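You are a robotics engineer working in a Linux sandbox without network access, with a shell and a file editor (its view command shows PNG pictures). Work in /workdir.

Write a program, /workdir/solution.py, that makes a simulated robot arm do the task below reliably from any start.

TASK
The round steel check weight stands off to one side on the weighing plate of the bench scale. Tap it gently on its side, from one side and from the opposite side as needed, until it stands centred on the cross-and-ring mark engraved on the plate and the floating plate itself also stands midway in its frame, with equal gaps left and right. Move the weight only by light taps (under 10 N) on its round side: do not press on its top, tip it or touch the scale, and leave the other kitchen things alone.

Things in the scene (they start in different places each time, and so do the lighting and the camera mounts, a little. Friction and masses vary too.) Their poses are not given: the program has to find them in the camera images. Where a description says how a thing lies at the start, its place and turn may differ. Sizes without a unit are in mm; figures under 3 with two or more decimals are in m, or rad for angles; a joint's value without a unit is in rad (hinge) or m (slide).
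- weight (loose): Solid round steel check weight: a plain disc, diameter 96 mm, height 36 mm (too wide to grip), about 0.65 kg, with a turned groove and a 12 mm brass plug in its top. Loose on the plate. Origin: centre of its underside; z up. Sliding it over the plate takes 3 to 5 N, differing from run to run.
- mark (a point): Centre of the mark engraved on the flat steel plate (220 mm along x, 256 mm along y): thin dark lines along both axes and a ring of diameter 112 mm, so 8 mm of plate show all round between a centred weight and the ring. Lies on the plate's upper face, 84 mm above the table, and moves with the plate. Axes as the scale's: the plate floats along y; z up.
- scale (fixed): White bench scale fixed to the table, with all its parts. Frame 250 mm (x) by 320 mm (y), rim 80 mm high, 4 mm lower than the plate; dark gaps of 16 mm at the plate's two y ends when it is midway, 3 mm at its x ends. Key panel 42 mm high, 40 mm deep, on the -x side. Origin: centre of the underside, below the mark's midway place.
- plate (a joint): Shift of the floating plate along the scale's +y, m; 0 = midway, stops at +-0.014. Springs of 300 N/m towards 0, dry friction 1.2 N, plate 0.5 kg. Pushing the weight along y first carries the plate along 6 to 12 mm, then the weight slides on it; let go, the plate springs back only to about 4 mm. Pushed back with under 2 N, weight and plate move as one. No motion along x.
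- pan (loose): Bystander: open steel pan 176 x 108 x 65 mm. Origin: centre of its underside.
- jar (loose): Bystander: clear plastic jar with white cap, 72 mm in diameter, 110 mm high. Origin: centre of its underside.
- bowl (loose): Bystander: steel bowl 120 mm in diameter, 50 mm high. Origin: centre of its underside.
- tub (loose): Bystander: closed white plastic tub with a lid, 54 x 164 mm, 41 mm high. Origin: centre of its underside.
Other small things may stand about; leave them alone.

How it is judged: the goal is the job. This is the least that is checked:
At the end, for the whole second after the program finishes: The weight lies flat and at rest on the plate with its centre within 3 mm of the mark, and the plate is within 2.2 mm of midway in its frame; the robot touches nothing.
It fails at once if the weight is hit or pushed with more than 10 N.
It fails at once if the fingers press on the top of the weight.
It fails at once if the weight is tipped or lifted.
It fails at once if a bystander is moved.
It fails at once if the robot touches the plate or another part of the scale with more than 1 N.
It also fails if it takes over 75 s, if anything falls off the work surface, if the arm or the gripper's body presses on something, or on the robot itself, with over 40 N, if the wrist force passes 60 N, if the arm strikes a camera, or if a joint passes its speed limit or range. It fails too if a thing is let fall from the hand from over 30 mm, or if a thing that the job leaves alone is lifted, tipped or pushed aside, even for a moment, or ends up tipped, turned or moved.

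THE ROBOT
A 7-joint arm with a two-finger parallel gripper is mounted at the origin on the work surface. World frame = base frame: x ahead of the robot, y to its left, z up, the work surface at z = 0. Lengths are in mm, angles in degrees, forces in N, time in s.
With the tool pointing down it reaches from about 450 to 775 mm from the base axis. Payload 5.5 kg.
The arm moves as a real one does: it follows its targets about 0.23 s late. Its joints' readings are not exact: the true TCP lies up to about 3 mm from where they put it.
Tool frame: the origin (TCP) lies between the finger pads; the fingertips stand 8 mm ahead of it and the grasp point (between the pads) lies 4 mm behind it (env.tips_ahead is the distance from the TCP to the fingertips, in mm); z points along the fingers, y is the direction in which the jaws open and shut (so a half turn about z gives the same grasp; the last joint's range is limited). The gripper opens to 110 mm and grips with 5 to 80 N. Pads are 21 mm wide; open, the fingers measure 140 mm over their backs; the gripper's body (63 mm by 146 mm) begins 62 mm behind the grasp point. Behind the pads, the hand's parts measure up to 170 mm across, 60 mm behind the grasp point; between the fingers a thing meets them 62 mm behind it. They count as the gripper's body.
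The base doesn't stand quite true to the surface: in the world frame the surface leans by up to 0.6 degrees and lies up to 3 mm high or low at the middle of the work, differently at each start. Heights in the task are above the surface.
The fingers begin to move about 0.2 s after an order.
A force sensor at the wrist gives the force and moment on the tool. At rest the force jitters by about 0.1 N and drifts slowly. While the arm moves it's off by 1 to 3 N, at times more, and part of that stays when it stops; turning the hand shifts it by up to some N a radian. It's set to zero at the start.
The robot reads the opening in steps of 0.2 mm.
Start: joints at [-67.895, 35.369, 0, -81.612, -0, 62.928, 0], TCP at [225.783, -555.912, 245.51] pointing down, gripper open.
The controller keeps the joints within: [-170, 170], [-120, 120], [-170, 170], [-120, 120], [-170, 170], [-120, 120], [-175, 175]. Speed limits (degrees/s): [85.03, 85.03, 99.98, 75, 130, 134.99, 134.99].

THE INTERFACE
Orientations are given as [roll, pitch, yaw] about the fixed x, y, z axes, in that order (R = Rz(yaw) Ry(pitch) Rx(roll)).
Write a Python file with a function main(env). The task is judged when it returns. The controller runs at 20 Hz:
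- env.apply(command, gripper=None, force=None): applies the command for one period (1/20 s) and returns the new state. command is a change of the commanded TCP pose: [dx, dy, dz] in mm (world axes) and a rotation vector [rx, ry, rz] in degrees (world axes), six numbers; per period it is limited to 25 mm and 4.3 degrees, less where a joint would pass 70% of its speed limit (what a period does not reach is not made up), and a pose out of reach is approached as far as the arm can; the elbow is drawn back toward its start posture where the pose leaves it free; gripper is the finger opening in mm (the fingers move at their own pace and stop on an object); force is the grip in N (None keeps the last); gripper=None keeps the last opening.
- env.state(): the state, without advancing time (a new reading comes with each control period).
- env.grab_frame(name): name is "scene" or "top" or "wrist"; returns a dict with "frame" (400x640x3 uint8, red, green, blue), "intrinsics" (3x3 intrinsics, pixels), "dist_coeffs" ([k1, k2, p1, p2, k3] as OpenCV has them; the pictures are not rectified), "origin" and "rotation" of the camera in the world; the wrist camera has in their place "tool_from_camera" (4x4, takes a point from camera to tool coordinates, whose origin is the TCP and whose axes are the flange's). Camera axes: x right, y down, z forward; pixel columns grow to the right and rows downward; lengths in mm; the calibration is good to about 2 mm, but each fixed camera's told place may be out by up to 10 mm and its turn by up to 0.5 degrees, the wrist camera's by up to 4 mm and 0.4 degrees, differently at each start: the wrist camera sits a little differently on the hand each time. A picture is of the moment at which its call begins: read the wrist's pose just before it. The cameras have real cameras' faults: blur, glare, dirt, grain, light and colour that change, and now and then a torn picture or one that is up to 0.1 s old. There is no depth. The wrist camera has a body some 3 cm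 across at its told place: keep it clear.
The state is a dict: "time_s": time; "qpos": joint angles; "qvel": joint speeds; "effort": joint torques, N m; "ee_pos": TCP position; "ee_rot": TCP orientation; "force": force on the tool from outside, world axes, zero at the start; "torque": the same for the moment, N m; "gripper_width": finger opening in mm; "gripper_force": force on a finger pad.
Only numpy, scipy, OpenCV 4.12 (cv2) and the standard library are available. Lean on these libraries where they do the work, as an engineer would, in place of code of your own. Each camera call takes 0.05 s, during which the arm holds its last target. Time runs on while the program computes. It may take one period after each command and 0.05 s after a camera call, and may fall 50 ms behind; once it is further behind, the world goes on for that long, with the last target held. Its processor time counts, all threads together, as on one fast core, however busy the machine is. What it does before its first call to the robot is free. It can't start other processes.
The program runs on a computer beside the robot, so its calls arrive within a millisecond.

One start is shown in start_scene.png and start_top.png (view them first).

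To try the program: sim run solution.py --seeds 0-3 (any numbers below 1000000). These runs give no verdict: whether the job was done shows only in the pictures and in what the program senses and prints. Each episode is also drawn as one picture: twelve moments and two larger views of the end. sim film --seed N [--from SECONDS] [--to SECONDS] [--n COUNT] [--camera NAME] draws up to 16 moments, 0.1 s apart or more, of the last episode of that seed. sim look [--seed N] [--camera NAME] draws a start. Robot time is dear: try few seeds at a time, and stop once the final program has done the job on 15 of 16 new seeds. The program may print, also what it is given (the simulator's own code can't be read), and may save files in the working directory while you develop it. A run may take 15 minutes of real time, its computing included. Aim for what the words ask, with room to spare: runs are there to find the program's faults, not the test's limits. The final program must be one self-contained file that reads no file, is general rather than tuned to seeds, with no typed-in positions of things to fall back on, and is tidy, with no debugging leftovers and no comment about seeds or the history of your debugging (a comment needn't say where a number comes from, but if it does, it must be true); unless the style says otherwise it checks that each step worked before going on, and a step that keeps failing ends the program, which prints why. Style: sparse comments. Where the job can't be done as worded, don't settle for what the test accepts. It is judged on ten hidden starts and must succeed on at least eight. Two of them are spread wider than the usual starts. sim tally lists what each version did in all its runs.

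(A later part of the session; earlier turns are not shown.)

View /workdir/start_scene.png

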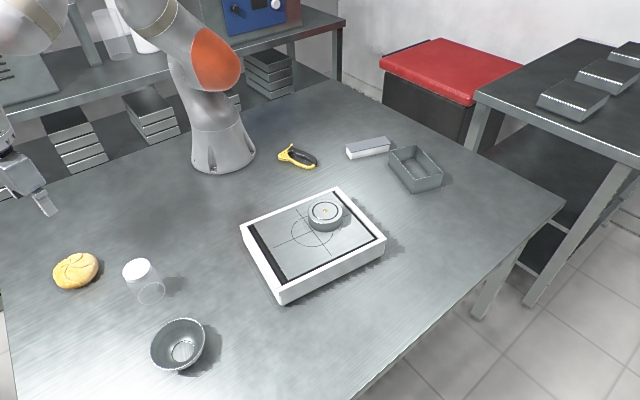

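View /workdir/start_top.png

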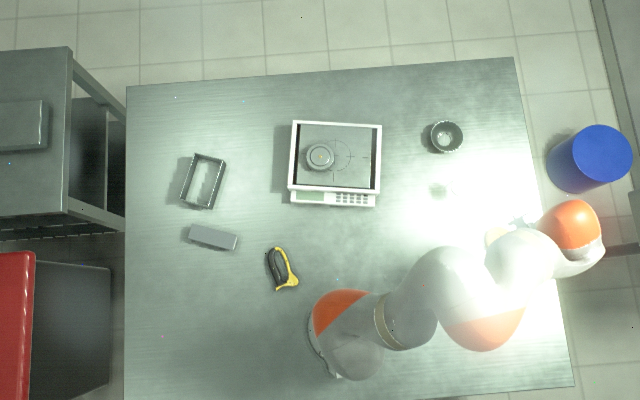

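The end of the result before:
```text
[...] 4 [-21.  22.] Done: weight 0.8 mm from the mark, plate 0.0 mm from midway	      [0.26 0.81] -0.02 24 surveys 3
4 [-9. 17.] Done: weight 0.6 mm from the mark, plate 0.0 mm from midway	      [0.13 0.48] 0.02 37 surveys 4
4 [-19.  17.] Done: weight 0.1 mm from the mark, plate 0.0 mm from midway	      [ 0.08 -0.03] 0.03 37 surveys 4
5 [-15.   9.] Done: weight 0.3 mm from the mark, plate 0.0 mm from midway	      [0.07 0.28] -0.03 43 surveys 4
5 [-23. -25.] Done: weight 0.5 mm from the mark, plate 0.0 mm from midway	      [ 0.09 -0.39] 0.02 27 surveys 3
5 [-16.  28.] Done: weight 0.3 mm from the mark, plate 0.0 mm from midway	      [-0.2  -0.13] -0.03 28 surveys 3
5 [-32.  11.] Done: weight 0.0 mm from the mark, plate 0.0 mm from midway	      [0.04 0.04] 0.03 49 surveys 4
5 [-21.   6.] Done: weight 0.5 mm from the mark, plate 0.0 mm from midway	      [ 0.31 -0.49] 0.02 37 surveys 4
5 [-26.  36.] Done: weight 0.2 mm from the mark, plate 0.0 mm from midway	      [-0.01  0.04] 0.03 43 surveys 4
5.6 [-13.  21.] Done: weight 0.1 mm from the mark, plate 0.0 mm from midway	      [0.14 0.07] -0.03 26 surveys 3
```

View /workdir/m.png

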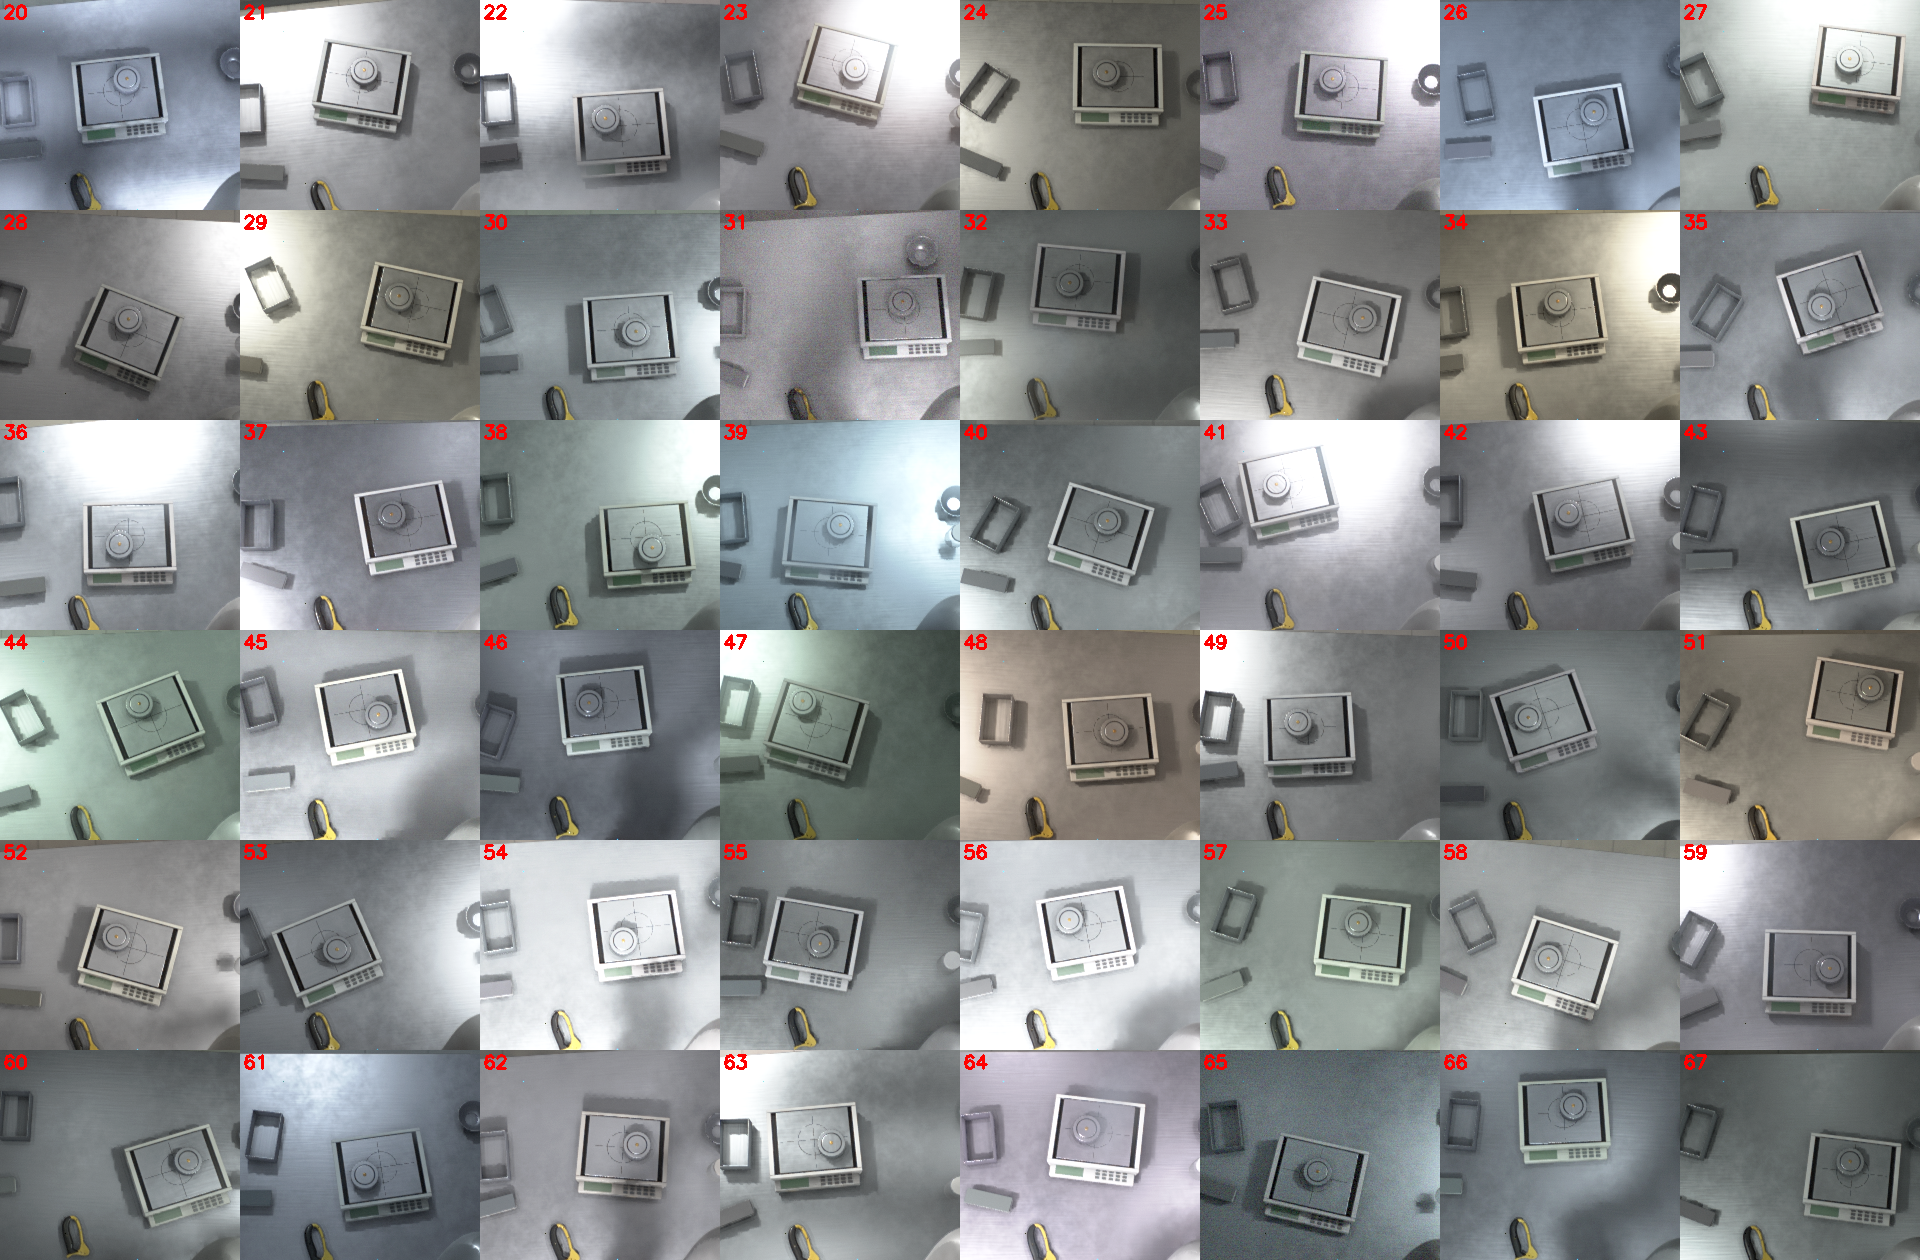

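```bash
cd /workdir; rm -f data/r_*; cat solution.py dbg.txt > dev.py; sim run dev.py --seeds 36,38,39,41,65 | cut -c1-150
```

```text
seed 36: ran (33.41 s, 0.41 s of it while the program computed)
  peaks (forces smoothed over 0.04 s; joint_speed as a share of its limit): {'wrist_N': 1.79, 'joint_speed': 0.57}
  printed:
    2.8 n2 mark [479.5   10.44  84.77] off [-35.57  33.46] sh 1.04 rel [ -6.5  169.18] h 1 q7 -8 F [ 0.14  0.2  -0.07]
    4.7 n2 mark [474.9    9.79  82.4 ] off [-35.54  33.87]  rel [57.3  -3.52] h -43 q7 68 F [ 0.09  0.14 -0.2 ]
    6.3 n2 mark [474.51   9.47  82.53] off [-35.56  33.91]  rel [60.11 -0.48] h -43 q7 69 F [0.07 0.2  0.04]
    8.2 n2 mark [474.83   9.57  82.42] off [-27.38  24.35]  rel [50.84 -0.98] h -43 q7 65 F [-0.59  0.88 -0.25]
    9.7 n2 mark [475.04   9.63  82.35] off [-18.48  16.34]  rel [50.92 -0.85] h -43 q7 63 F [-0.57  0.77  0.02]
    11.3 n2 mark [475.07   9.67  82.28] off [-9.46  8.36]  rel [50.96 -0.81] h -43 q7 61 F [-0.73  0.89 -0.31]
    12.7 n2 mark [475.13   9.63  82.22] off [-1.56  1.37]  rel [50.96 -0.8 ] h -43 q7 60 F [-0.67  0.9  -0.16]
    13.7 n2 mark [475.03   9.72  82.2 ] off [ 0.15 -0.12]  rel [51.01 -0.79] h -43 q7 59 F [-0.67  0.76 -0.14]
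    17.6 n2 mark [475.8   14.37  82.32] off [ 0.11 -0.39] sh 1.30 rel [-23.71  -0.52] h 90 q7 -76 F [-0.14  0.88 -0.01]
    21.0 n2 mark [474.21   9.97  81.66] off [0.01 0.38]  rel [64.69 -2.14] h -90 q7 96 F [-0.25  0.17 -0.07]
    22.6 n2 mark [473.87  10.31  82.29] off [-0.02  0.01]  rel [61.02 -1.2 ] h -90 q7 98 F [-0.13 -0.07 -0.04]
    23.7 n2 mark [473.97  10.36  82.21] off [-0.01 -0.06]  rel [51.17 -0.69] h -90 q7 99 F [-0.23  0.83 -0.12]
    24.6 n2 mark [473.9    9.73  82.24] off [-0.12 -0.65]  rel [51.04 -0.82] h -90 q7 100 F [-0.09  0.89 -0.18]
    27.1 n2 mark [475.74   9.35  81.87] off [-0.02 -0.88] sh 0.81 rel [-26.88   1.85] h -90 q7 93 F [-0.23  0.09  0.19]
    Done: weight 0.9 mm from the mark, plate 0.8 mm from midway
    END 27.1333
    30.7 n2 mark [475.75  13.67  82.22] off [-0.02 -1.13] sh 0.61 rel [-24.82   0.34] h 90 q7 -77 F [-0.09  0.64  0.18]
    32.1 n2 mark [477.1   12.47  83.22] off [-0.   -1.18]  rel [ 80.03 -20.11] h 90 q7 -93 F [ 0.03  0.79 -0.05]
seed 38: ran (34.44 s, 0.44 s of it while the program computed)
  peaks (forces smoothed over 0.04 s; joint_speed as a share of its limit): {'wrist_N': 1.88, 'joint_speed': 0.51}
  printed:
    2.7 n2 mark [462.09 -89.66  86.08] off [-45.6  -13.12] sh 2.99 rel [-32.36 112.94] h 1 q7 -27 F [0.03 0.1  0.09]
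    4.3 n2 mark [461.27 -91.69  85.29] off [-45.56 -13.12]  rel [58.06 -0.49] h 51 q7 -71 F [0.08 0.63 0.07]
    5.8 n2 mark [461.09 -91.9   85.22] off [-45.48 -13.1 ]  rel [59.98 -0.01] h 51 q7 -71 F [0.2  0.57 0.04]
    7.7 n2 mark [460.88 -91.69  85.07] off [-36.17  -7.99]  rel [48.69  0.07] h 51 q7 -72 F [-1.09 -0.6   1.12]
    9.3 n2 mark [460.77 -91.49  85.  ] off [-25.99  -1.66]  rel [48.67 -0.05] h 51 q7 -72 F [-0.98 -0.4   0.57]
    10.9 n2 mark [460.67 -91.36  84.9 ] off [-15.97   4.94]  rel [48.66 -0.08] h 51 q7 -72 F [-0.69 -0.66 -0.14]
    12.5 n2 mark [460.59 -91.19  84.81] off [-6.08 11.67]  rel [48.67 -0.07] h 51 q7 -71 F [-0.79 -0.49 -0.14]
    13.6 n2 mark [460.6  -91.14  84.8 ] off [-2.92 13.97]  rel [48.69 -0.12] h 51 q7 -71 F [-0.77 -0.5   0.03]
    17.6 n2 mark [461.98 -88.14  84.93] off [-2.84 14.05] sh 3.26 rel [-44.92  -1.23] h -90 q7 67 F [ 0.03 -0.09  0.04]
    19.2 n2 mark [459.83 -88.34  84.25] off [-2.82 14.1 ]  rel [58.3  -2.18] h -81 q7 71 F [-0.03 -0.15  0.23]
    20.7 n2 mark [459.59 -88.58  84.29] off [-2.87 14.01]  rel [58.93 -0.41] h -81 q7 72 F [ 0.06 -0.1   0.07]
    22.8 n2 mark [460.08 -91.81  84.61] off [-0.65  2.01]  rel [48.99 -0.08] h -81 q7 70 F [-0.23  1.35  1.05]
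    23.7 n2 mark [460.08 -91.82  84.63] off [-0.1  -0.07]  rel [49.05 -0.2 ] h -81 q7 70 F [-0.39  1.11  0.24]
    28.1 n2 mark [461.19 -93.23  84.88] off [-0.23 -0.22] sh 0.17 rel [-29.72  -0.76] h 90 q7 -98 F [-0.05  0.39 -0.3 ]
    Done: weight 0.3 mm from the mark, plate 0.2 mm from midway
    END 28.125
    31.7 n2 mark [462.26 -91.19  84.92] off [-0.11  0.  ] sh 0.16 rel [-29.96   1.12] h -90 q7 69 F [-0.22 -0.07  0.27]
    33.1 n2 mark [460.54 -90.62  84.03] off [-0.09  0.01]  rel [ 75.34 -19.53] h -90 q7 84 F [-0.17 -0.32  0.05]
seed 39: ran (32.97 s, 0.42 s of it while the program computed)
  peaks (forces smoothed over 0.04 s; joint_speed as a share of its limit): {'wrist_N': 1.85, 'joint_speed': 0.51}
  printed:
    3.0 n2 mark [492.83  82.01  85.12] off [ 23.18 -33.15] sh 0.70 rel [ 44.94 103.34] h 2 q7 4 F [-0.17  0.13 -0.02]
    5.7 n2 mark [490.17  85.47  84.12] off [ 23.03 -33.12]  rel [64.58  0.93] h 125 q7 -106 F [-0.17 -0.24  0.33]
    7.2 n2 mark [490.08  85.27  83.99] off [ 23.   -33.02]  rel [60.14  0.14] h 125 q7 -111 F [-0.21 -0.46 -0.  ]
    9.1 n2 mark [489.97  85.12  83.85] off [ 15.75 -20.81]  rel [52.27 -0.87] h 125 q7 -113 F [ 0.24 -1.47  0.06]
    10.7 n2 mark [489.84  85.02  83.8 ] off [  8.63 -11.13]  rel [52.27 -0.87] h 125 q7 -114 F [ 0.62 -1.24  0.12]
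    12.2 n2 mark [489.67  85.01  83.8 ] off [ 1.45 -1.58]  rel [52.28 -0.89] h 125 q7 -114 F [ 0.49 -1.43  0.01]
    13.2 n2 mark [489.65  84.93  83.73] off [-0.03  0.14]  rel [52.34 -0.9 ] h 125 q7 -114 F [ 0.29 -1.11  0.06]
    18.3 n2 mark [489.4   81.55  83.46] off [ 0.15 -0.11] sh 0.99 rel [-24.51   0.39] h -90 q7 97 F [-0.2   0.26 -0.06]
    19.9 n2 mark [487.74  81.45  82.84] off [ 0.1  -0.24]  rel [62.75 -2.57] h -90 q7 108 F [ 0.16 -0.07  0.07]
    21.4 n2 mark [487.48  81.23  82.96] off [ 0.02 -0.36]  rel [62.65 -1.21] h -90 q7 111 F [-0.07 -0.1   0.13]
    22.5 n2 mark [487.41  81.14  83.03] off [ 0.17 -0.33]  rel [52.86 -0.79] h -90 q7 112 F [ 0.23 -0.02  0.03]
    23.4 n2 mark [487.39  81.06  83.1 ] off [ 0.16 -0.36]  rel [52.09 -0.81] h -90 q7 113 F [ 0.1   1.24 -0.26]
    24.2 n2 mark [487.39  80.96  83.07] off [ 0.11 -1.06]  rel [52.08 -0.85] h -90 q7 114 F [ 0.28  1.08 -0.36]
    26.8 n2 mark [489.12  81.77  83.58] off [ 0.11 -0.89] sh 0.81 rel [-28.15   1.71] h -90 q7 106 F [ 0.11 -0.06 -0.15]
    Done: weight 0.9 mm from the mark, plate 0.8 mm from midway
    END 26.75
    30.3 n2 mark [489.94  85.31  83.44] off [ 0.02 -1.28] sh 0.37 rel [-25.65  -0.33] h 90 q7 -64 F [-0.64 -0.44  0.28]
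    31.7 n2 mark [491.31  84.49  83.74] off [ 0.1  -1.26]  rel [ 79.75 -20.88] h 90 q7 -79 F [-0.24 -0.26  0.29]
seed 41: ran (23.93 s, 0.38 s of it while the program computed)
  peaks (forces smoothed over 0.04 s; joint_speed as a share of its limit): {'wrist_N': 1.82, 'joint_speed': 0.57}
  printed:
    3.6 n2 mark [660.58 172.77  86.62] off [-6.44 37.46] sh 2.71 rel [ 27.58 160.02] h -1 q7 -3 F [-0.05 -0.6   0.05]
    5.7 n2 mark [657.45 169.34  85.27] off [-6.36 37.13]  rel [62.56 -4.15] h -81 q7 90 F [-0.15 -0.28  0.32]
    7.2 n2 mark [657.41 168.89  85.39] off [-6.28 37.08]  rel [60.66 -0.13] h -81 q7 92 F [-0.12 -0.19  0.18]
    9.3 n2 mark [658.22 166.56  85.67] off [-3.42 22.54]  rel [52.84  0.72] h -81 q7 90 F [-0.41  1.01  0.9 ]
    10.9 n2 mark [658.39 166.56  85.75] off [-1.8 10.5]  rel [52.84  0.71] h -81 q7 90 F [-0.49  0.87  0.59]
    12.2 n2 mark [658.54 166.45  85.86] off [-0.48  1.92]  rel [52.87  0.68] h -81 q7 89 F [-0.79  0.89  0.31]
    13.1 n2 mark [658.49 166.42  85.93] off [0.02 0.02]  rel [52.87  0.65] h -81 q7 89 F [-0.59  0.82 -0.04]
    17.6 n2 mark [656.31 171.38  86.15] off [-0.09 -0.07] sh -0.06 rel [-22.75   1.14] h 90 q7 -79 F [ 0.16 -0.26 -0.13]
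    Done: weight 0.1 mm from the mark, plate 0.1 mm from midway
    END 17.6083
    21.2 n2 mark [659.01 168.08  86.16] off [0.04 0.05] sh 0.64 rel [-24.24   1.95] h -90 q7 85 F [-0.09 -0.12  0.11]
    22.6 n2 mark [657.83 167.6   84.97] off [-0.12  0.13]  rel [ 81.9  -18.45] h -90 q7 97 F [-0.04 -0.33 -0.19]
seed 65: ran (41.03 s, 0.48 s of it while the program computed)
  peaks (forces smoothed over 0.04 s; joint_speed as a share of its limit): {'wrist_N': 1.92, 'joint_speed': 0.52}
  printed:
    3.0 n2 mark [441.62  71.32  84.53] off [ 9.19 -3.53] sh 2.95 rel [ 29.97 126.03] h -1 q7 10 F [ 0.25 -0.44  0.13]
    6.2 n2 mark [436.93  69.33  83.28] off [ 9.72 -4.29]  rel [62.3   4.72] h 159 q7 -129 F [0.63 0.11 0.06]
    7.8 n2 mark [437.11  68.8   83.21] off [ 9.63 -4.32]  rel [59.82  0.41] h 159 q7 -135 F [ 0.5   0.37 -0.11]
    9.4 n2 mark [437.08  68.49  83.  ] off [ 1.32 -3.57]  rel [49.53  3.03] h 159 q7 -138 F [ 1.76 -0.3  -0.18]
    10.4 n2 mark [437.23  68.44  82.95] off [-0.79 -1.37]  rel [49.62  3.45] h 159 q7 -139 F [ 1.22 -0.89 -0.1 ]
    16.1 n2 mark [441.36  68.43  83.63] off [-0.94 -0.53] sh 3.15 rel [-28.28   3.11] h -90 q7 99 F [0.05 0.09 0.1 ]
    17.6 n2 mark [440.11  69.5   83.21] off [-0.82 -0.67]  rel [58.88  1.71] h -90 q7 108 F [0.   0.1  0.07]
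    19.1 n2 mark [439.99  69.59  83.16] off [-0.85 -0.72]  rel [59.5   2.87] h -90 q7 110 F [-0.06 -0.13  0.2 ]
    20.4 n2 mark [439.63  67.05  83.14] off [-0.88 -0.81]  rel [50.53  3.16] h -90 q7 111 F [ 0.61  1.16 -0.06]
    21.2 n2 mark [439.58  66.92  83.14] off [-0.95 -1.22]  rel [50.49  3.06] h -90 q7 112 F [ 0.37  1.22 -0.05]
    22.1 n2 mark [439.58  66.89  83.16] off [-1.01 -1.63]  rel [50.48  3.01] h -90 q7 113 F [ 0.52  1.24 -0.15]
    24.6 n2 mark [440.5   66.23  83.41] off [-1.07 -1.55] sh 0.43 rel [-25.99  -0.03] h -90 q7 107 F [ 0.05  0.18 -0.14]
    27.7 n2 mark [436.5   68.71  83.88] off [-1.41 -2.18]  rel [59.08  7.87] h 73 q7 -53 F [ 0.56 -0.2   0.24]
    29.2 n2 mark [436.17  68.27  83.96] off [-1.34 -2.01]  rel [59.16  3.11] h 73 q7 -54 F [ 0.69 -0.34 -0.04]
    30.6 n2 mark [436.    68.29  83.95] off [-0.02 -0.03]  rel [49.43  3.2 ] h 73 q7 -53 F [-0.45 -1.64  0.89]
    34.8 n2 mark [440.62  65.99  83.52] off [0.15 0.36] sh 0.35 rel [-27.02   5.13] h -90 q7 104 F [-0.05  0.11 -0.  ]
    Done: weight 0.4 mm from the mark, plate 0.3 mm from midway
    END 34.8167
    38.4 n2 mark [435.41  69.55  82.74] off [0.14 0.12] sh 0.77 rel [-25.43   5.67] h 90 q7 -66 F [ 0.77 -0.52  0.06]
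    39.7 n2 mark [436.71  68.06  84.73] off [0.23 0.14]  rel [ 79.4  -14.98] h 90 q7 -81 F [ 0.81 -0.22  0.23]
seed 36 drawn, picture: /workdir/pics/film_25_36.png
seed 38 drawn, picture: /workdir/pics/film_25_38.png
seed 39 drawn, picture: /workdir/pics/film_25_39.png
seed 41 drawn, picture: /workdir/pics/film_25_41.png
seed 65 drawn, picture: /workdir/pics/film_25_65.png
5 run
```

```bash
cd /workdir; sed -n '1,58p;/^class Job/,$p' solution.py; sim run solution.py --seeds 1000-1007
```

```text
"""Centre the check weight on the scale's mark, and the floating plate in its frame.

The half-open fingertips tap the weight together, which keeps it from veering off and
holds it in view of the wrist camera. Lengths are in mm, angles in radians.
"""
from contextlib import suppress
from dataclasses import dataclass

import cv2
import numpy as np
from scipy.ndimage import gaussian_filter1d
from scipy.optimize import least_squares
from scipy.spatial.transform import Rotation

PLATE_Z = 84.0
PLATE_HALF = (110.0, 128.0)
WELL_HALF = (113.0, 144.0)
FRAME_HALF = (125.0, 160.0)
RIM_DROP = 4.0
EDGE_INSET, EDGE_DROP = 0.5, 1.0  # where a rounded edge appears
RING_R = 56.0
WEIGHT_R = 48.0
WEIGHT_H = 36.0
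GROOVE_R = 34.4
PLUG_R = 6.0
SPRING = 0.3  # N/mm
PLATE_FRICTION = 1.2
LEVEL_PRIOR = 50.0  # mm of fitting error per radian of the scale's tilt

OPENING = 54.0
FINGER_HALF_WIDTH = 10.5
FINGER_THICKNESS = 15.0
TOOL_LENGTH = 276.0
WRIST_REACH = (422.0, 803.0)
MAX_TWIST = np.radians(158)
NEAREST_TAP = 415.0  # closer to the base, the fingers would lean over the weight
MAX_SKEW = np.radians(22)  # between the hand's heading and the weight's way
LEAN = np.radians(3)  # the tips lead, so they meet the weight's side below its edge
PERIOD = 0.05

SURVEY_HEIGHT = 172.0  # TCP over the plate
HOVER_HEIGHT = 64.0
TAP_HEIGHT = 23.0
STANDOFF = 10.0
MARK_IN_VIEW = 50.0  # with the weight further off, little of the mark shows from tapping height
TAP_SPEED = 16.0
MAX_SLIDE = 12.0
CENTRED = 1.2
MIDWAY = 0.8
MIDWAY_IF_SLIPPERY = 1.3  # a slippery weight cannot take the plate all the way
DEADLINE = 69.0

CROSS_X, CROSS_Y, RING, GROOVE, PLATE_END, WELL_END, FRAME_END, FRAME_SIDE = range(8)
GAP_KINDS = [WELL_END, FRAME_END]
# Which of Scene.values a look measures.
WHOLE_SCALE, MARK_AND_WEIGHT, WEIGHT_ONLY = list(range(9)), [0, 1, 2, 6, 7], [6, 7]


class Job:
    def __init__(self, env):
        self.env = env
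        self.arm = Arm(env)
        self.scene = None
        self.slips = 0
        self.slide_force = PLATE_FRICTION  # raised as the plate is seen to give
        # Centre of the weight, ahead and left of the TCP, when both fingertips touch it.
        self.seat = np.array([FINGER_HALF_WIDTH + np.sqrt(WEIGHT_R ** 2 - (OPENING / 2) ** 2), 0])

    def time_left(self):
        return DEADLINE - self.env.state()["time_s"]

    def locate(self):
        for camera in ("top", "scene") * 3:
            score, scene = find_scale(Picture(self.env, camera))
            if score > 0.5:
                self.scene = scene
                return
        raise Failure("the fixed cameras do not show the scale")

    def look(self, free):
        """Update the scene from two wrist pictures that agree."""
        earlier = []
        for _ in range(8):
            scene = measure(Picture(self.env, "wrist"), self.scene, free)
            if scene is None:
                continue
            for other in earlier:
                if np.abs(scene.values - other.values)[[0, 1, 6, 7, 8]].max() < 0.5:
                    self.scene = Scene((scene.values + other.values) / 2)
                    return self.scene
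            earlier.append(scene)
        raise Failure("the wrist camera does not show the mark and the weight clearly")

    def look_closely(self):
        self.look(MARK_AND_WEIGHT if np.linalg.norm(self.scene.offset) < MARK_IN_VIEW else WEIGHT_ONLY)

    def survey(self, side):
        """Measure from high over the gap at the +y (1) or -y (-1) end; side 0 keeps the hand facing +x."""
        mark, axes = self.scene.mark, turn(self.scene.yaw)
        ahead, place = ((0, side), (0, 28 * side)) if side else ((1, 0), (-20, -130))
        heading = reachable_heading(axes @ ahead, mark)
        for dodge in (0, -45, 45):
            self.arm.move(mark[:2] + axes @ np.add(place, (dodge, 0)), mark[2] + SURVEY_HEIGHT, heading, speed=330)
            self.arm.settle()
            with suppress(Failure):
                return self.look(WHOLE_SCALE)
        raise Failure("the wrist camera does not show the scale clearly")

    def seated_at(self, heading):
        return self.scene.weight - turn(heading) @ self.seat

    def lower_behind_weight(self, direction):
        weight = self.scene.weight
        heading = reachable_heading(turn(self.scene.yaw) @ direction, weight, least_twist(weight))
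        self.arm.move(self.seated_at(heading) - STANDOFF * unit(heading), self.scene.mark[2] + HOVER_HEIGHT, heading)
        self.arm.settle()
        self.look(MARK_AND_WEIGHT)
        behind = self.seated_at(heading) - STANDOFF * unit(heading)
        self.arm.move(behind, speed=50)
        finger_dip = (OPENING / 2 + FINGER_THICKNESS) * abs(self.arm.rotation.as_matrix()[2, 1])
        if not self.arm.move(behind, self.scene.mark[2] + TAP_HEIGHT + finger_dip, speed=60, force_limit=5):
            raise Failure("the fingers met something on the way down")
        self.arm.settle()
        self.look_closely()

    def rise(self):
        self.arm.move(self.arm.pose[:2] - STANDOFF * unit(self.arm.pose[3]), speed=40)
        self.arm.move(self.arm.pose[:2], self.scene.mark[2] + HOVER_HEIGHT, speed=150)

    def tap(self, touch, stroke):
        """Meet the weight at `touch`, go on by `stroke` (scale's axes) and look. Returns where it ended."""
        hand = turn(self.arm.pose[3])
        along, across = turn(self.scene.yaw) @ stroke @ hand
        along = max(along, 0)
        end = touch + hand @ [along, np.clip(across, -0.7 * along, 0.7 * along)]
        if not self.arm.move(end, speed=TAP_SPEED, force_limit=8.5):
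            raise Failure("the weight resists too much")
        self.arm.settle()
        self.look_closely()
        return end

    def stroke_for(self, slide, shift):
        """The slide plus the way that the plate gives before the weight slips on it."""
        side = np.sign(slide[1])
        slips_at = (self.slide_force * abs(slide[1]) / np.linalg.norm(slide) - PLATE_FRICTION) / SPRING
        return slide + [0, side * max(slips_at - side * shift, 0)]

    def shift_gauge(self, shift):
        """Low down the gaps are out of view, so the plate is followed by its mark."""
        start, axis = self.scene.mark, self.scene.axes[:, 1]
        return lambda: shift + (self.scene.mark - start) @ axis

    def centre_weight(self):
        shift = self.scene.shift
        goal = next_goal(self.scene)
        self.lower_behind_weight(self.stroke_for(goal - self.scene.offset, shift))
        plate_shift = self.shift_gauge(shift)
        heading = self.arm.pose[3]
        ahead = unit(heading - self.scene.yaw)
        touch = self.seated_at(heading)
        for _ in range(15):
            wanted = goal - self.scene.offset
            if wanted @ ahead < 0.4 or self.time_left() < 3:
                return
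            distance = np.linalg.norm(wanted)
            length = min(MAX_SLIDE, distance - 2) if distance > 6 else distance
            touch = self.tap(touch, self.stroke_for(wanted * length / distance, shift))
            before, shift = shift, plate_shift()
            if abs(shift - before) > 1:
                self.slide_force = max(self.slide_force, PLATE_FRICTION + SPRING * shift * np.sign(wanted[1]))
            free_play = PLATE_FRICTION / SPRING
            spring_back = np.clip(shift, -free_play, free_play) - shift
            if np.linalg.norm(self.scene.offset + wanted - goal) > 6:
                self.seat = (self.scene.weight - touch) @ turn(heading)
            self.arm.move(touch + spring_back * self.scene.axes[:2, 1] - 2 * unit(heading), speed=25)
        raise Failure("the taps do not bring the weight to the mark")

    def centre_plate(self):
        shift = self.scene.shift
        side = -np.sign(shift)
        self.lower_behind_weight(np.array([0, side]))
        plate_shift = self.shift_gauge(shift)
        heading = self.arm.pose[3]
        offset = self.scene.offset
        touch = self.seated_at(heading) - 1.5 * unit(heading)
        for _ in range(8):
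            if -side * plate_shift() < 0.3 or self.time_left() < 1:
                return
            touch = self.tap(touch, np.array([0, -plate_shift()]))
            self.arm.move(touch - 2 * unit(heading), speed=25)
            if np.linalg.norm(self.scene.offset - offset) > 0.6:
                self.slips += 1
                return
        raise Failure("the taps do not bring the plate midway")

    def plate_is_midway(self):
        return abs(self.scene.shift) <= (MIDWAY_IF_SLIPPERY if self.slips else MIDWAY)

    def run(self):
        self.locate()
        scene = self.survey(0)
        failures = 0
        while np.linalg.norm(scene.offset) > CENTRED or not self.plate_is_midway():
            # Sliding the weight upsets the plate, so it needs time for both.
            slide = np.linalg.norm(scene.offset) > CENTRED and self.time_left() > 20
            if not slide and (self.plate_is_midway() or self.time_left() < 7):
                raise Failure(f"out of time with the {self.summary()}")
            if not slide and self.slips >= 2:
                raise Failure(f"the weight slides instead of taking the plate along: {self.summary()}")
            side = np.copysign(1, scene.offset[1] if slide else -scene.shift)
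            try:
                if slide:
                    self.centre_weight()
                else:
                    self.centre_plate()
            except Failure as failure:
                failures += 1
                if failures == 3 or self.time_left() < 10:
                    raise
                print(f"Trying again: {failure}")
            finally:
                self.rise()
            scene = self.survey(side)

    def summary(self):
        return (f"weight {np.linalg.norm(self.scene.offset):.1f} mm from the mark, "
                f"plate {abs(self.scene.shift):.1f} mm from midway")


def main(env):
    cv2.setNumThreads(1)
    job = Job(env)
    try:
        job.run()
    except Failure as failure:
        print(f"Stopped: {failure}")
    else:
        print(f"Done: {job.summary()}")
seed 1000: ran (19.53 s, 0.23 s of it while the program computed)
  peaks (forces smoothed over 0.04 s; joint_speed as a share of its limit): {'wrist_N': 1.74, 'joint_speed': 0.56}
  printed:
    Done: weight 0.4 mm from the mark, plate 0.1 mm from midway
seed 1001: ran (27.78 s, 0.38 s of it while the program computed)
  peaks (forces smoothed over 0.04 s; joint_speed as a share of its limit): {'wrist_N': 1.51, 'joint_speed': 0.51}
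  printed:
    Done: weight 0.5 mm from the mark, plate 0.2 mm from midway
seed 1002: ran (19.02 s, 0.28 s of it while the program computed)
  peaks (forces smoothed over 0.04 s; joint_speed as a share of its limit): {'wrist_N': 1.72, 'joint_speed': 0.51}
  printed:
    Done: weight 0.5 mm from the mark, plate 0.8 mm from midway
seed 1003: ran (27.18 s, 0.33 s of it while the program computed)
  peaks (forces smoothed over 0.04 s; joint_speed as a share of its limit): {'wrist_N': 1.73, 'joint_speed': 0.49}
  printed:
    Done: weight 0.6 mm from the mark, plate 0.1 mm from midway
seed 1004: ran (20.5 s, 0.25 s of it while the program computed)
  peaks (forces smoothed over 0.04 s; joint_speed as a share of its limit): {'wrist_N': 1.68, 'joint_speed': 0.51}
  printed:
    Done: weight 0.1 mm from the mark, plate 0.2 mm from midway
seed 1005: ran (25.89 s, 0.34 s of it while the program computed)
  peaks (forces smoothed over 0.04 s; joint_speed as a share of its limit): {'wrist_N': 1.74, 'joint_speed': 0.51}
  printed:
    Done: weight 0.3 mm from the mark, plate 0.0 mm from midway
seed 1006: ran (20.43 s, 0.28 s of it while the program computed)
  peaks (forces smoothed over 0.04 s; joint_speed as a share of its limit): {'wrist_N': 1.74, 'joint_speed': 0.55}
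  printed:
    Done: weight 0.7 mm from the mark, plate 0.4 mm from midway
seed 1007: ran (17.88 s, 0.28 s of it while the program computed)
  peaks (forces smoothed over 0.04 s; joint_speed as a share of its limit): {'wrist_N': 2.0, 'joint_speed': 0.59}
  printed:
    Done: weight 0.7 mm from the mark, plate 0.1 mm from midway
seed 1000 drawn, picture: /workdir/pics/film_33_1000.png
seed 1001 drawn, picture: /workdir/pics/film_33_1001.png
seed 1002 drawn, picture: /workdir/pics/film_33_1002.png
seed 1003 drawn, picture: /workdir/pics/film_33_1003.png
seed 1004 drawn, picture: /workdir/pics/film_33_1004.png
seed 1005 drawn, picture: /workdir/pics/film_33_1005.png
seed 1006 drawn, picture: /workdir/pics/film_33_1006.png
seed 1007 drawn, picture: /workdir/pics/film_33_1007.png
8 run
```

```bash
cd /workdir; sim run solution.py --seeds 1008-1015 | grep -v -e drawn -e printed; sim tally | tail -8; python3 -c "
import cv2,numpy as np,glob
I=[cv2.imread(glob.glob(f'pics/film_*_{s}.png')[0])[675:1075,90:510] for s in range(1000,1016)]
cv2.imwrite('m.png',np.vstack([np.hstack(I[i:i+4]) for i in range(0,16,4)]))"; sim film --seed 1001 --from 6 --to 26 --n 12 --camera wrist | awk '{print $NF}' | tail -1 | xargs -I{} cp {} m2.png
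```

View /workdir/m.png

View /workdir/m2.png

```text
seed 1008: ran (27.64 s, 0.34 s of it while the program computed)
  peaks (forces smoothed over 0.04 s; joint_speed as a share of its limit): {'wrist_N': 1.76, 'joint_speed': 0.56}
    Done: weight 0.7 mm from the mark, plate 0.6 mm from midway
seed 1009: ran (17.47 s, 0.28 s of it while the program computed)
  peaks (forces smoothed over 0.04 s; joint_speed as a share of its limit): {'wrist_N': 1.8, 'joint_speed': 0.54}
    Done: weight 0.2 mm from the mark, plate 0.6 mm from midway
seed 1010: ran (28.26 s, 0.36 s of it while the program computed)
  peaks (forces smoothed over 0.04 s; joint_speed as a share of its limit): {'wrist_N': 1.74, 'joint_speed': 0.51}
    Done: weight 0.9 mm from the mark, plate 1.0 mm from midway
seed 1011: ran (28.92 s, 0.38 s of it while the program computed)
  peaks (forces smoothed over 0.04 s; joint_speed as a share of its limit): {'wrist_N': 1.79, 'joint_speed': 0.57}
    Done: weight 1.1 mm from the mark, plate 0.3 mm from midway
seed 1012: ran (20.36 s, 0.31 s of it while the program computed)
  peaks (forces smoothed over 0.04 s; joint_speed as a share of its limit): {'wrist_N': 1.73, 'joint_speed': 0.6}
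    Done: weight 0.6 mm from the mark, plate 0.1 mm from midway
seed 1013: ran (27.77 s, 0.33 s of it while the program computed)
  peaks (forces smoothed over 0.04 s; joint_speed as a share of its limit): {'wrist_N': 1.75, 'joint_speed': 0.51}
    Done: weight 0.7 mm from the mark, plate 0.3 mm from midway
seed 1014: ran (17.34 s, 0.29 s of it while the program computed)
  peaks (forces smoothed over 0.04 s; joint_speed as a share of its limit): {'wrist_N': 1.71, 'joint_speed': 0.5}
    Done: weight 0.5 mm from the mark, plate 0.2 mm from midway
seed 1015: ran (21.02 s, 0.28 s of it while the program computed)
  peaks (forces smoothed over 0.04 s; joint_speed as a share of its limit): {'wrist_N': 1.67, 'joint_speed': 0.5}
    Done: weight 0.0 mm from the mark, plate 0.6 mm from midway
8 run
version 1, probe.py: 1 runs, on seeds 0; peak wrist force 0 N, highest fall 0 mm, largest shift of a thing to be left alone 0 mm
version 2, probe.py: 6 runs, on seeds 0-5; peak wrist force 2 N, highest fall 0 mm, largest shift of a thing to be left alone 0 mm
version 3, dev.py: 2 runs, on seeds 2-3; peak wrist force 2 N, highest fall 0 mm, largest shift of a thing to be left alone 0 mm
version 4, dev.py: 4 runs, on seeds 0,2,4-5; peak wrist force 2 N, highest fall 0 mm, largest shift of a thing to be left alone 0 mm
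version 5, dev.py: 6 runs, on seeds 10-15; peak wrist force 2 N, highest fall 0 mm, largest shift of a thing to be left alone 0 mm
version 6, reach.py: 1 runs, on seeds 0; peak wrist force 2 N, highest fall 0 mm, largest shift of a thing to be left alone 0 mm
version 7, dev.py: 5 runs, on seeds 36,38-39,41,65; peak wrist force 2 N, highest fall 0 mm, largest shift of a thing to be left alone 0 mm
version 8, solution.py as it stands: 16 runs, on seeds 1000-1015; peak wrist force 2 N, highest fall 0 mm, largest shift of a thing to be left alone 0 mm
```

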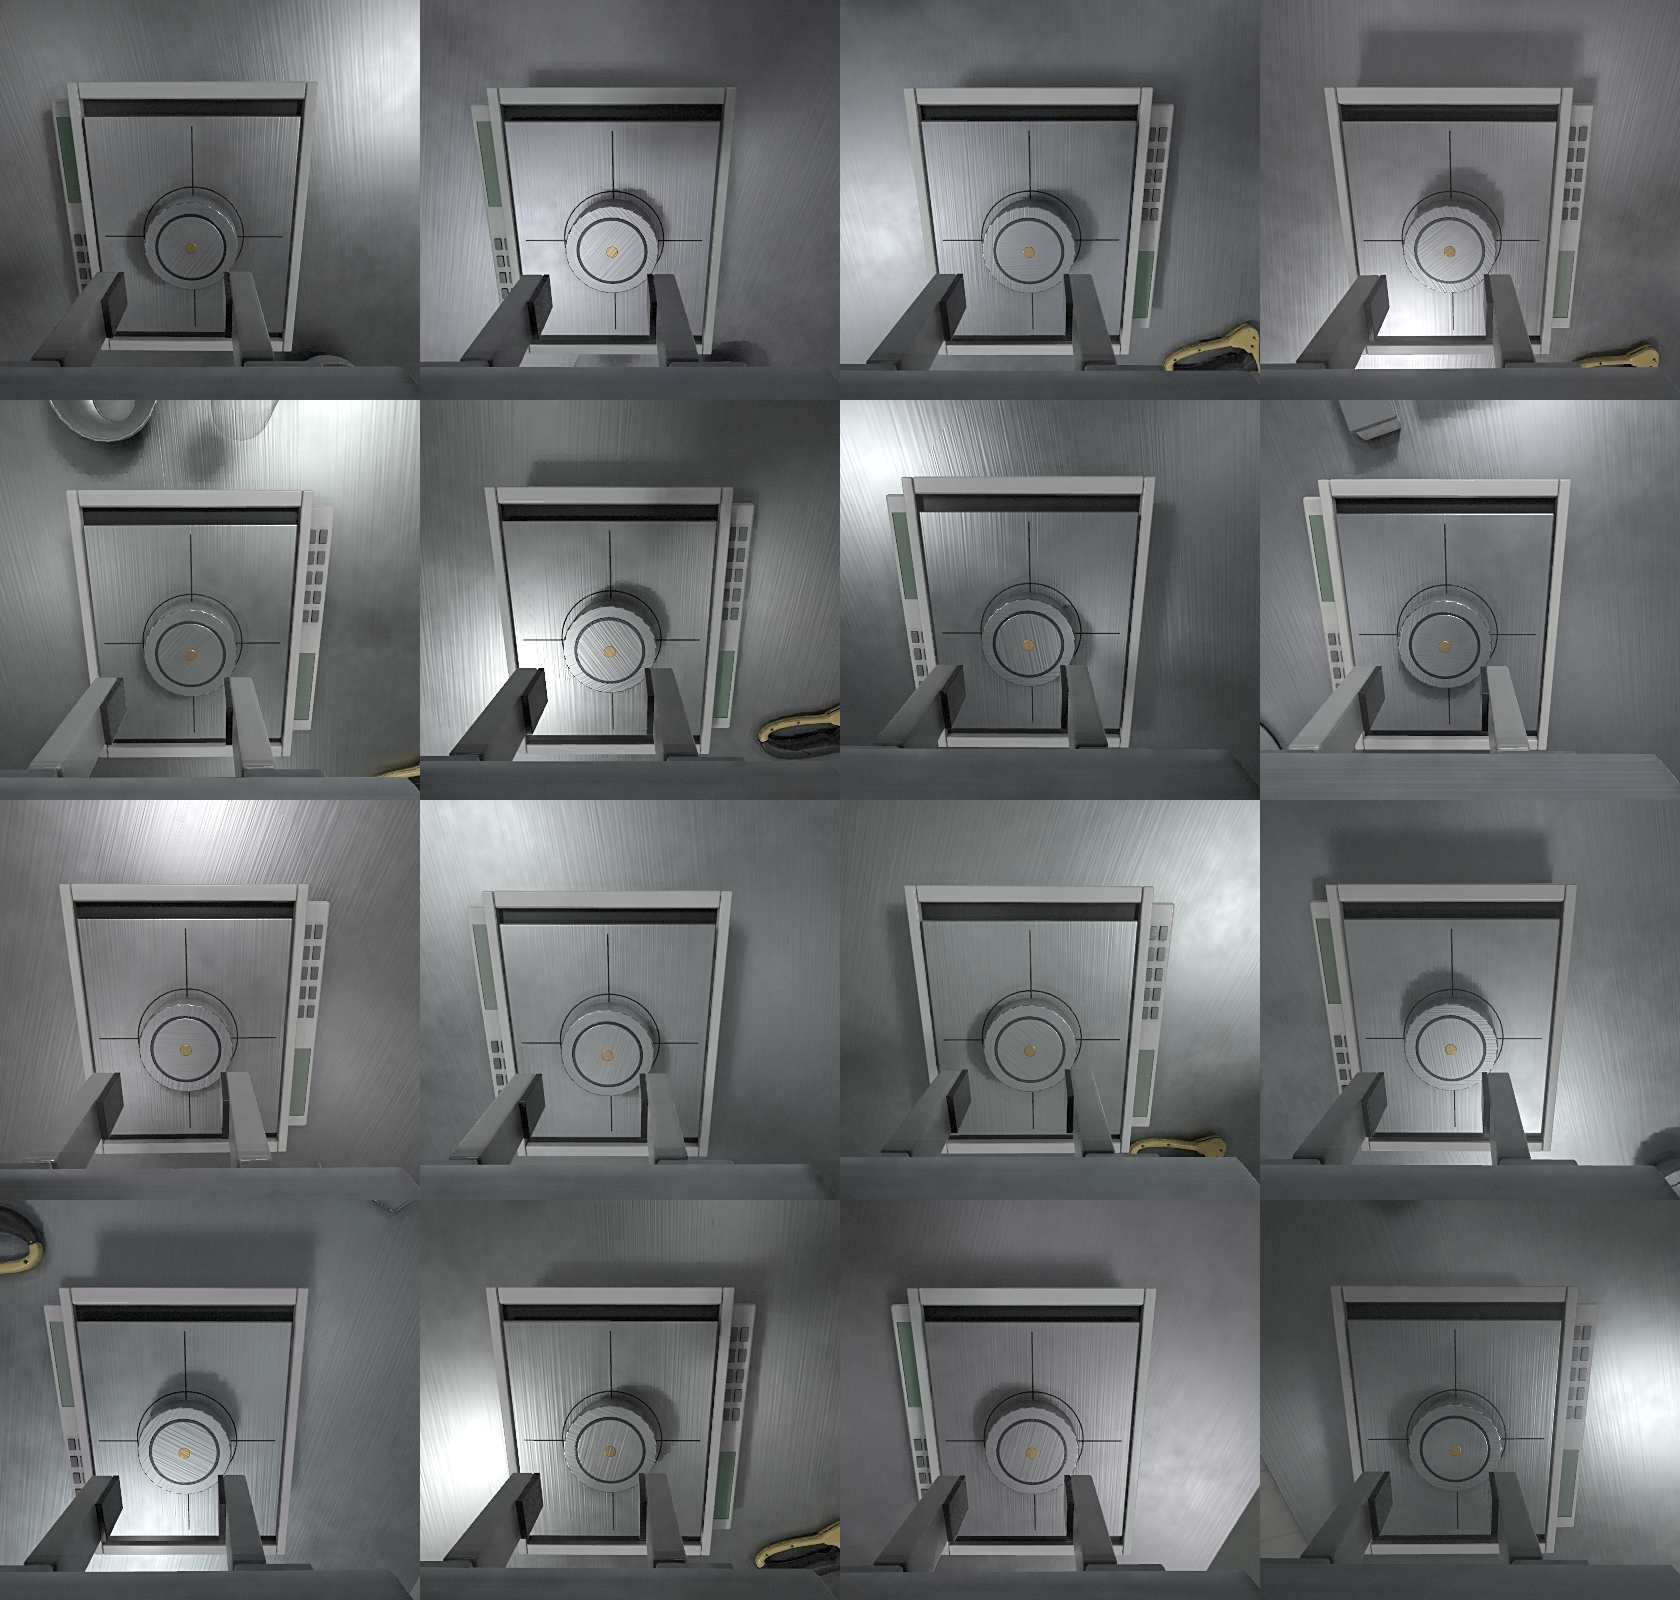

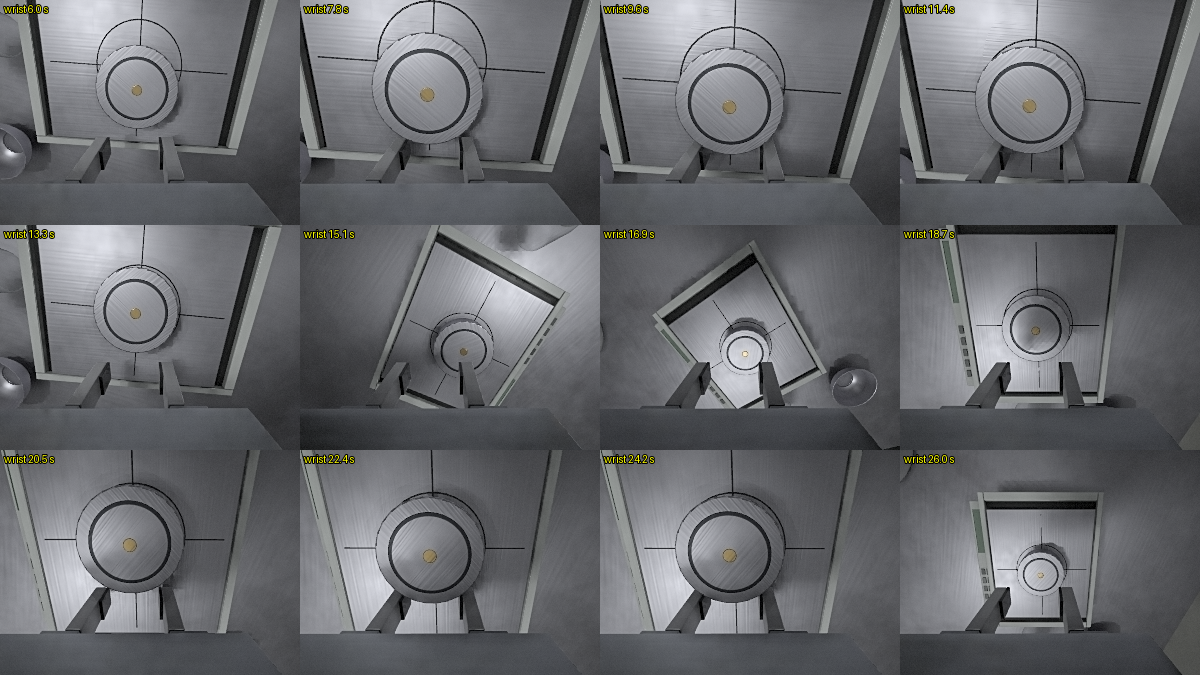

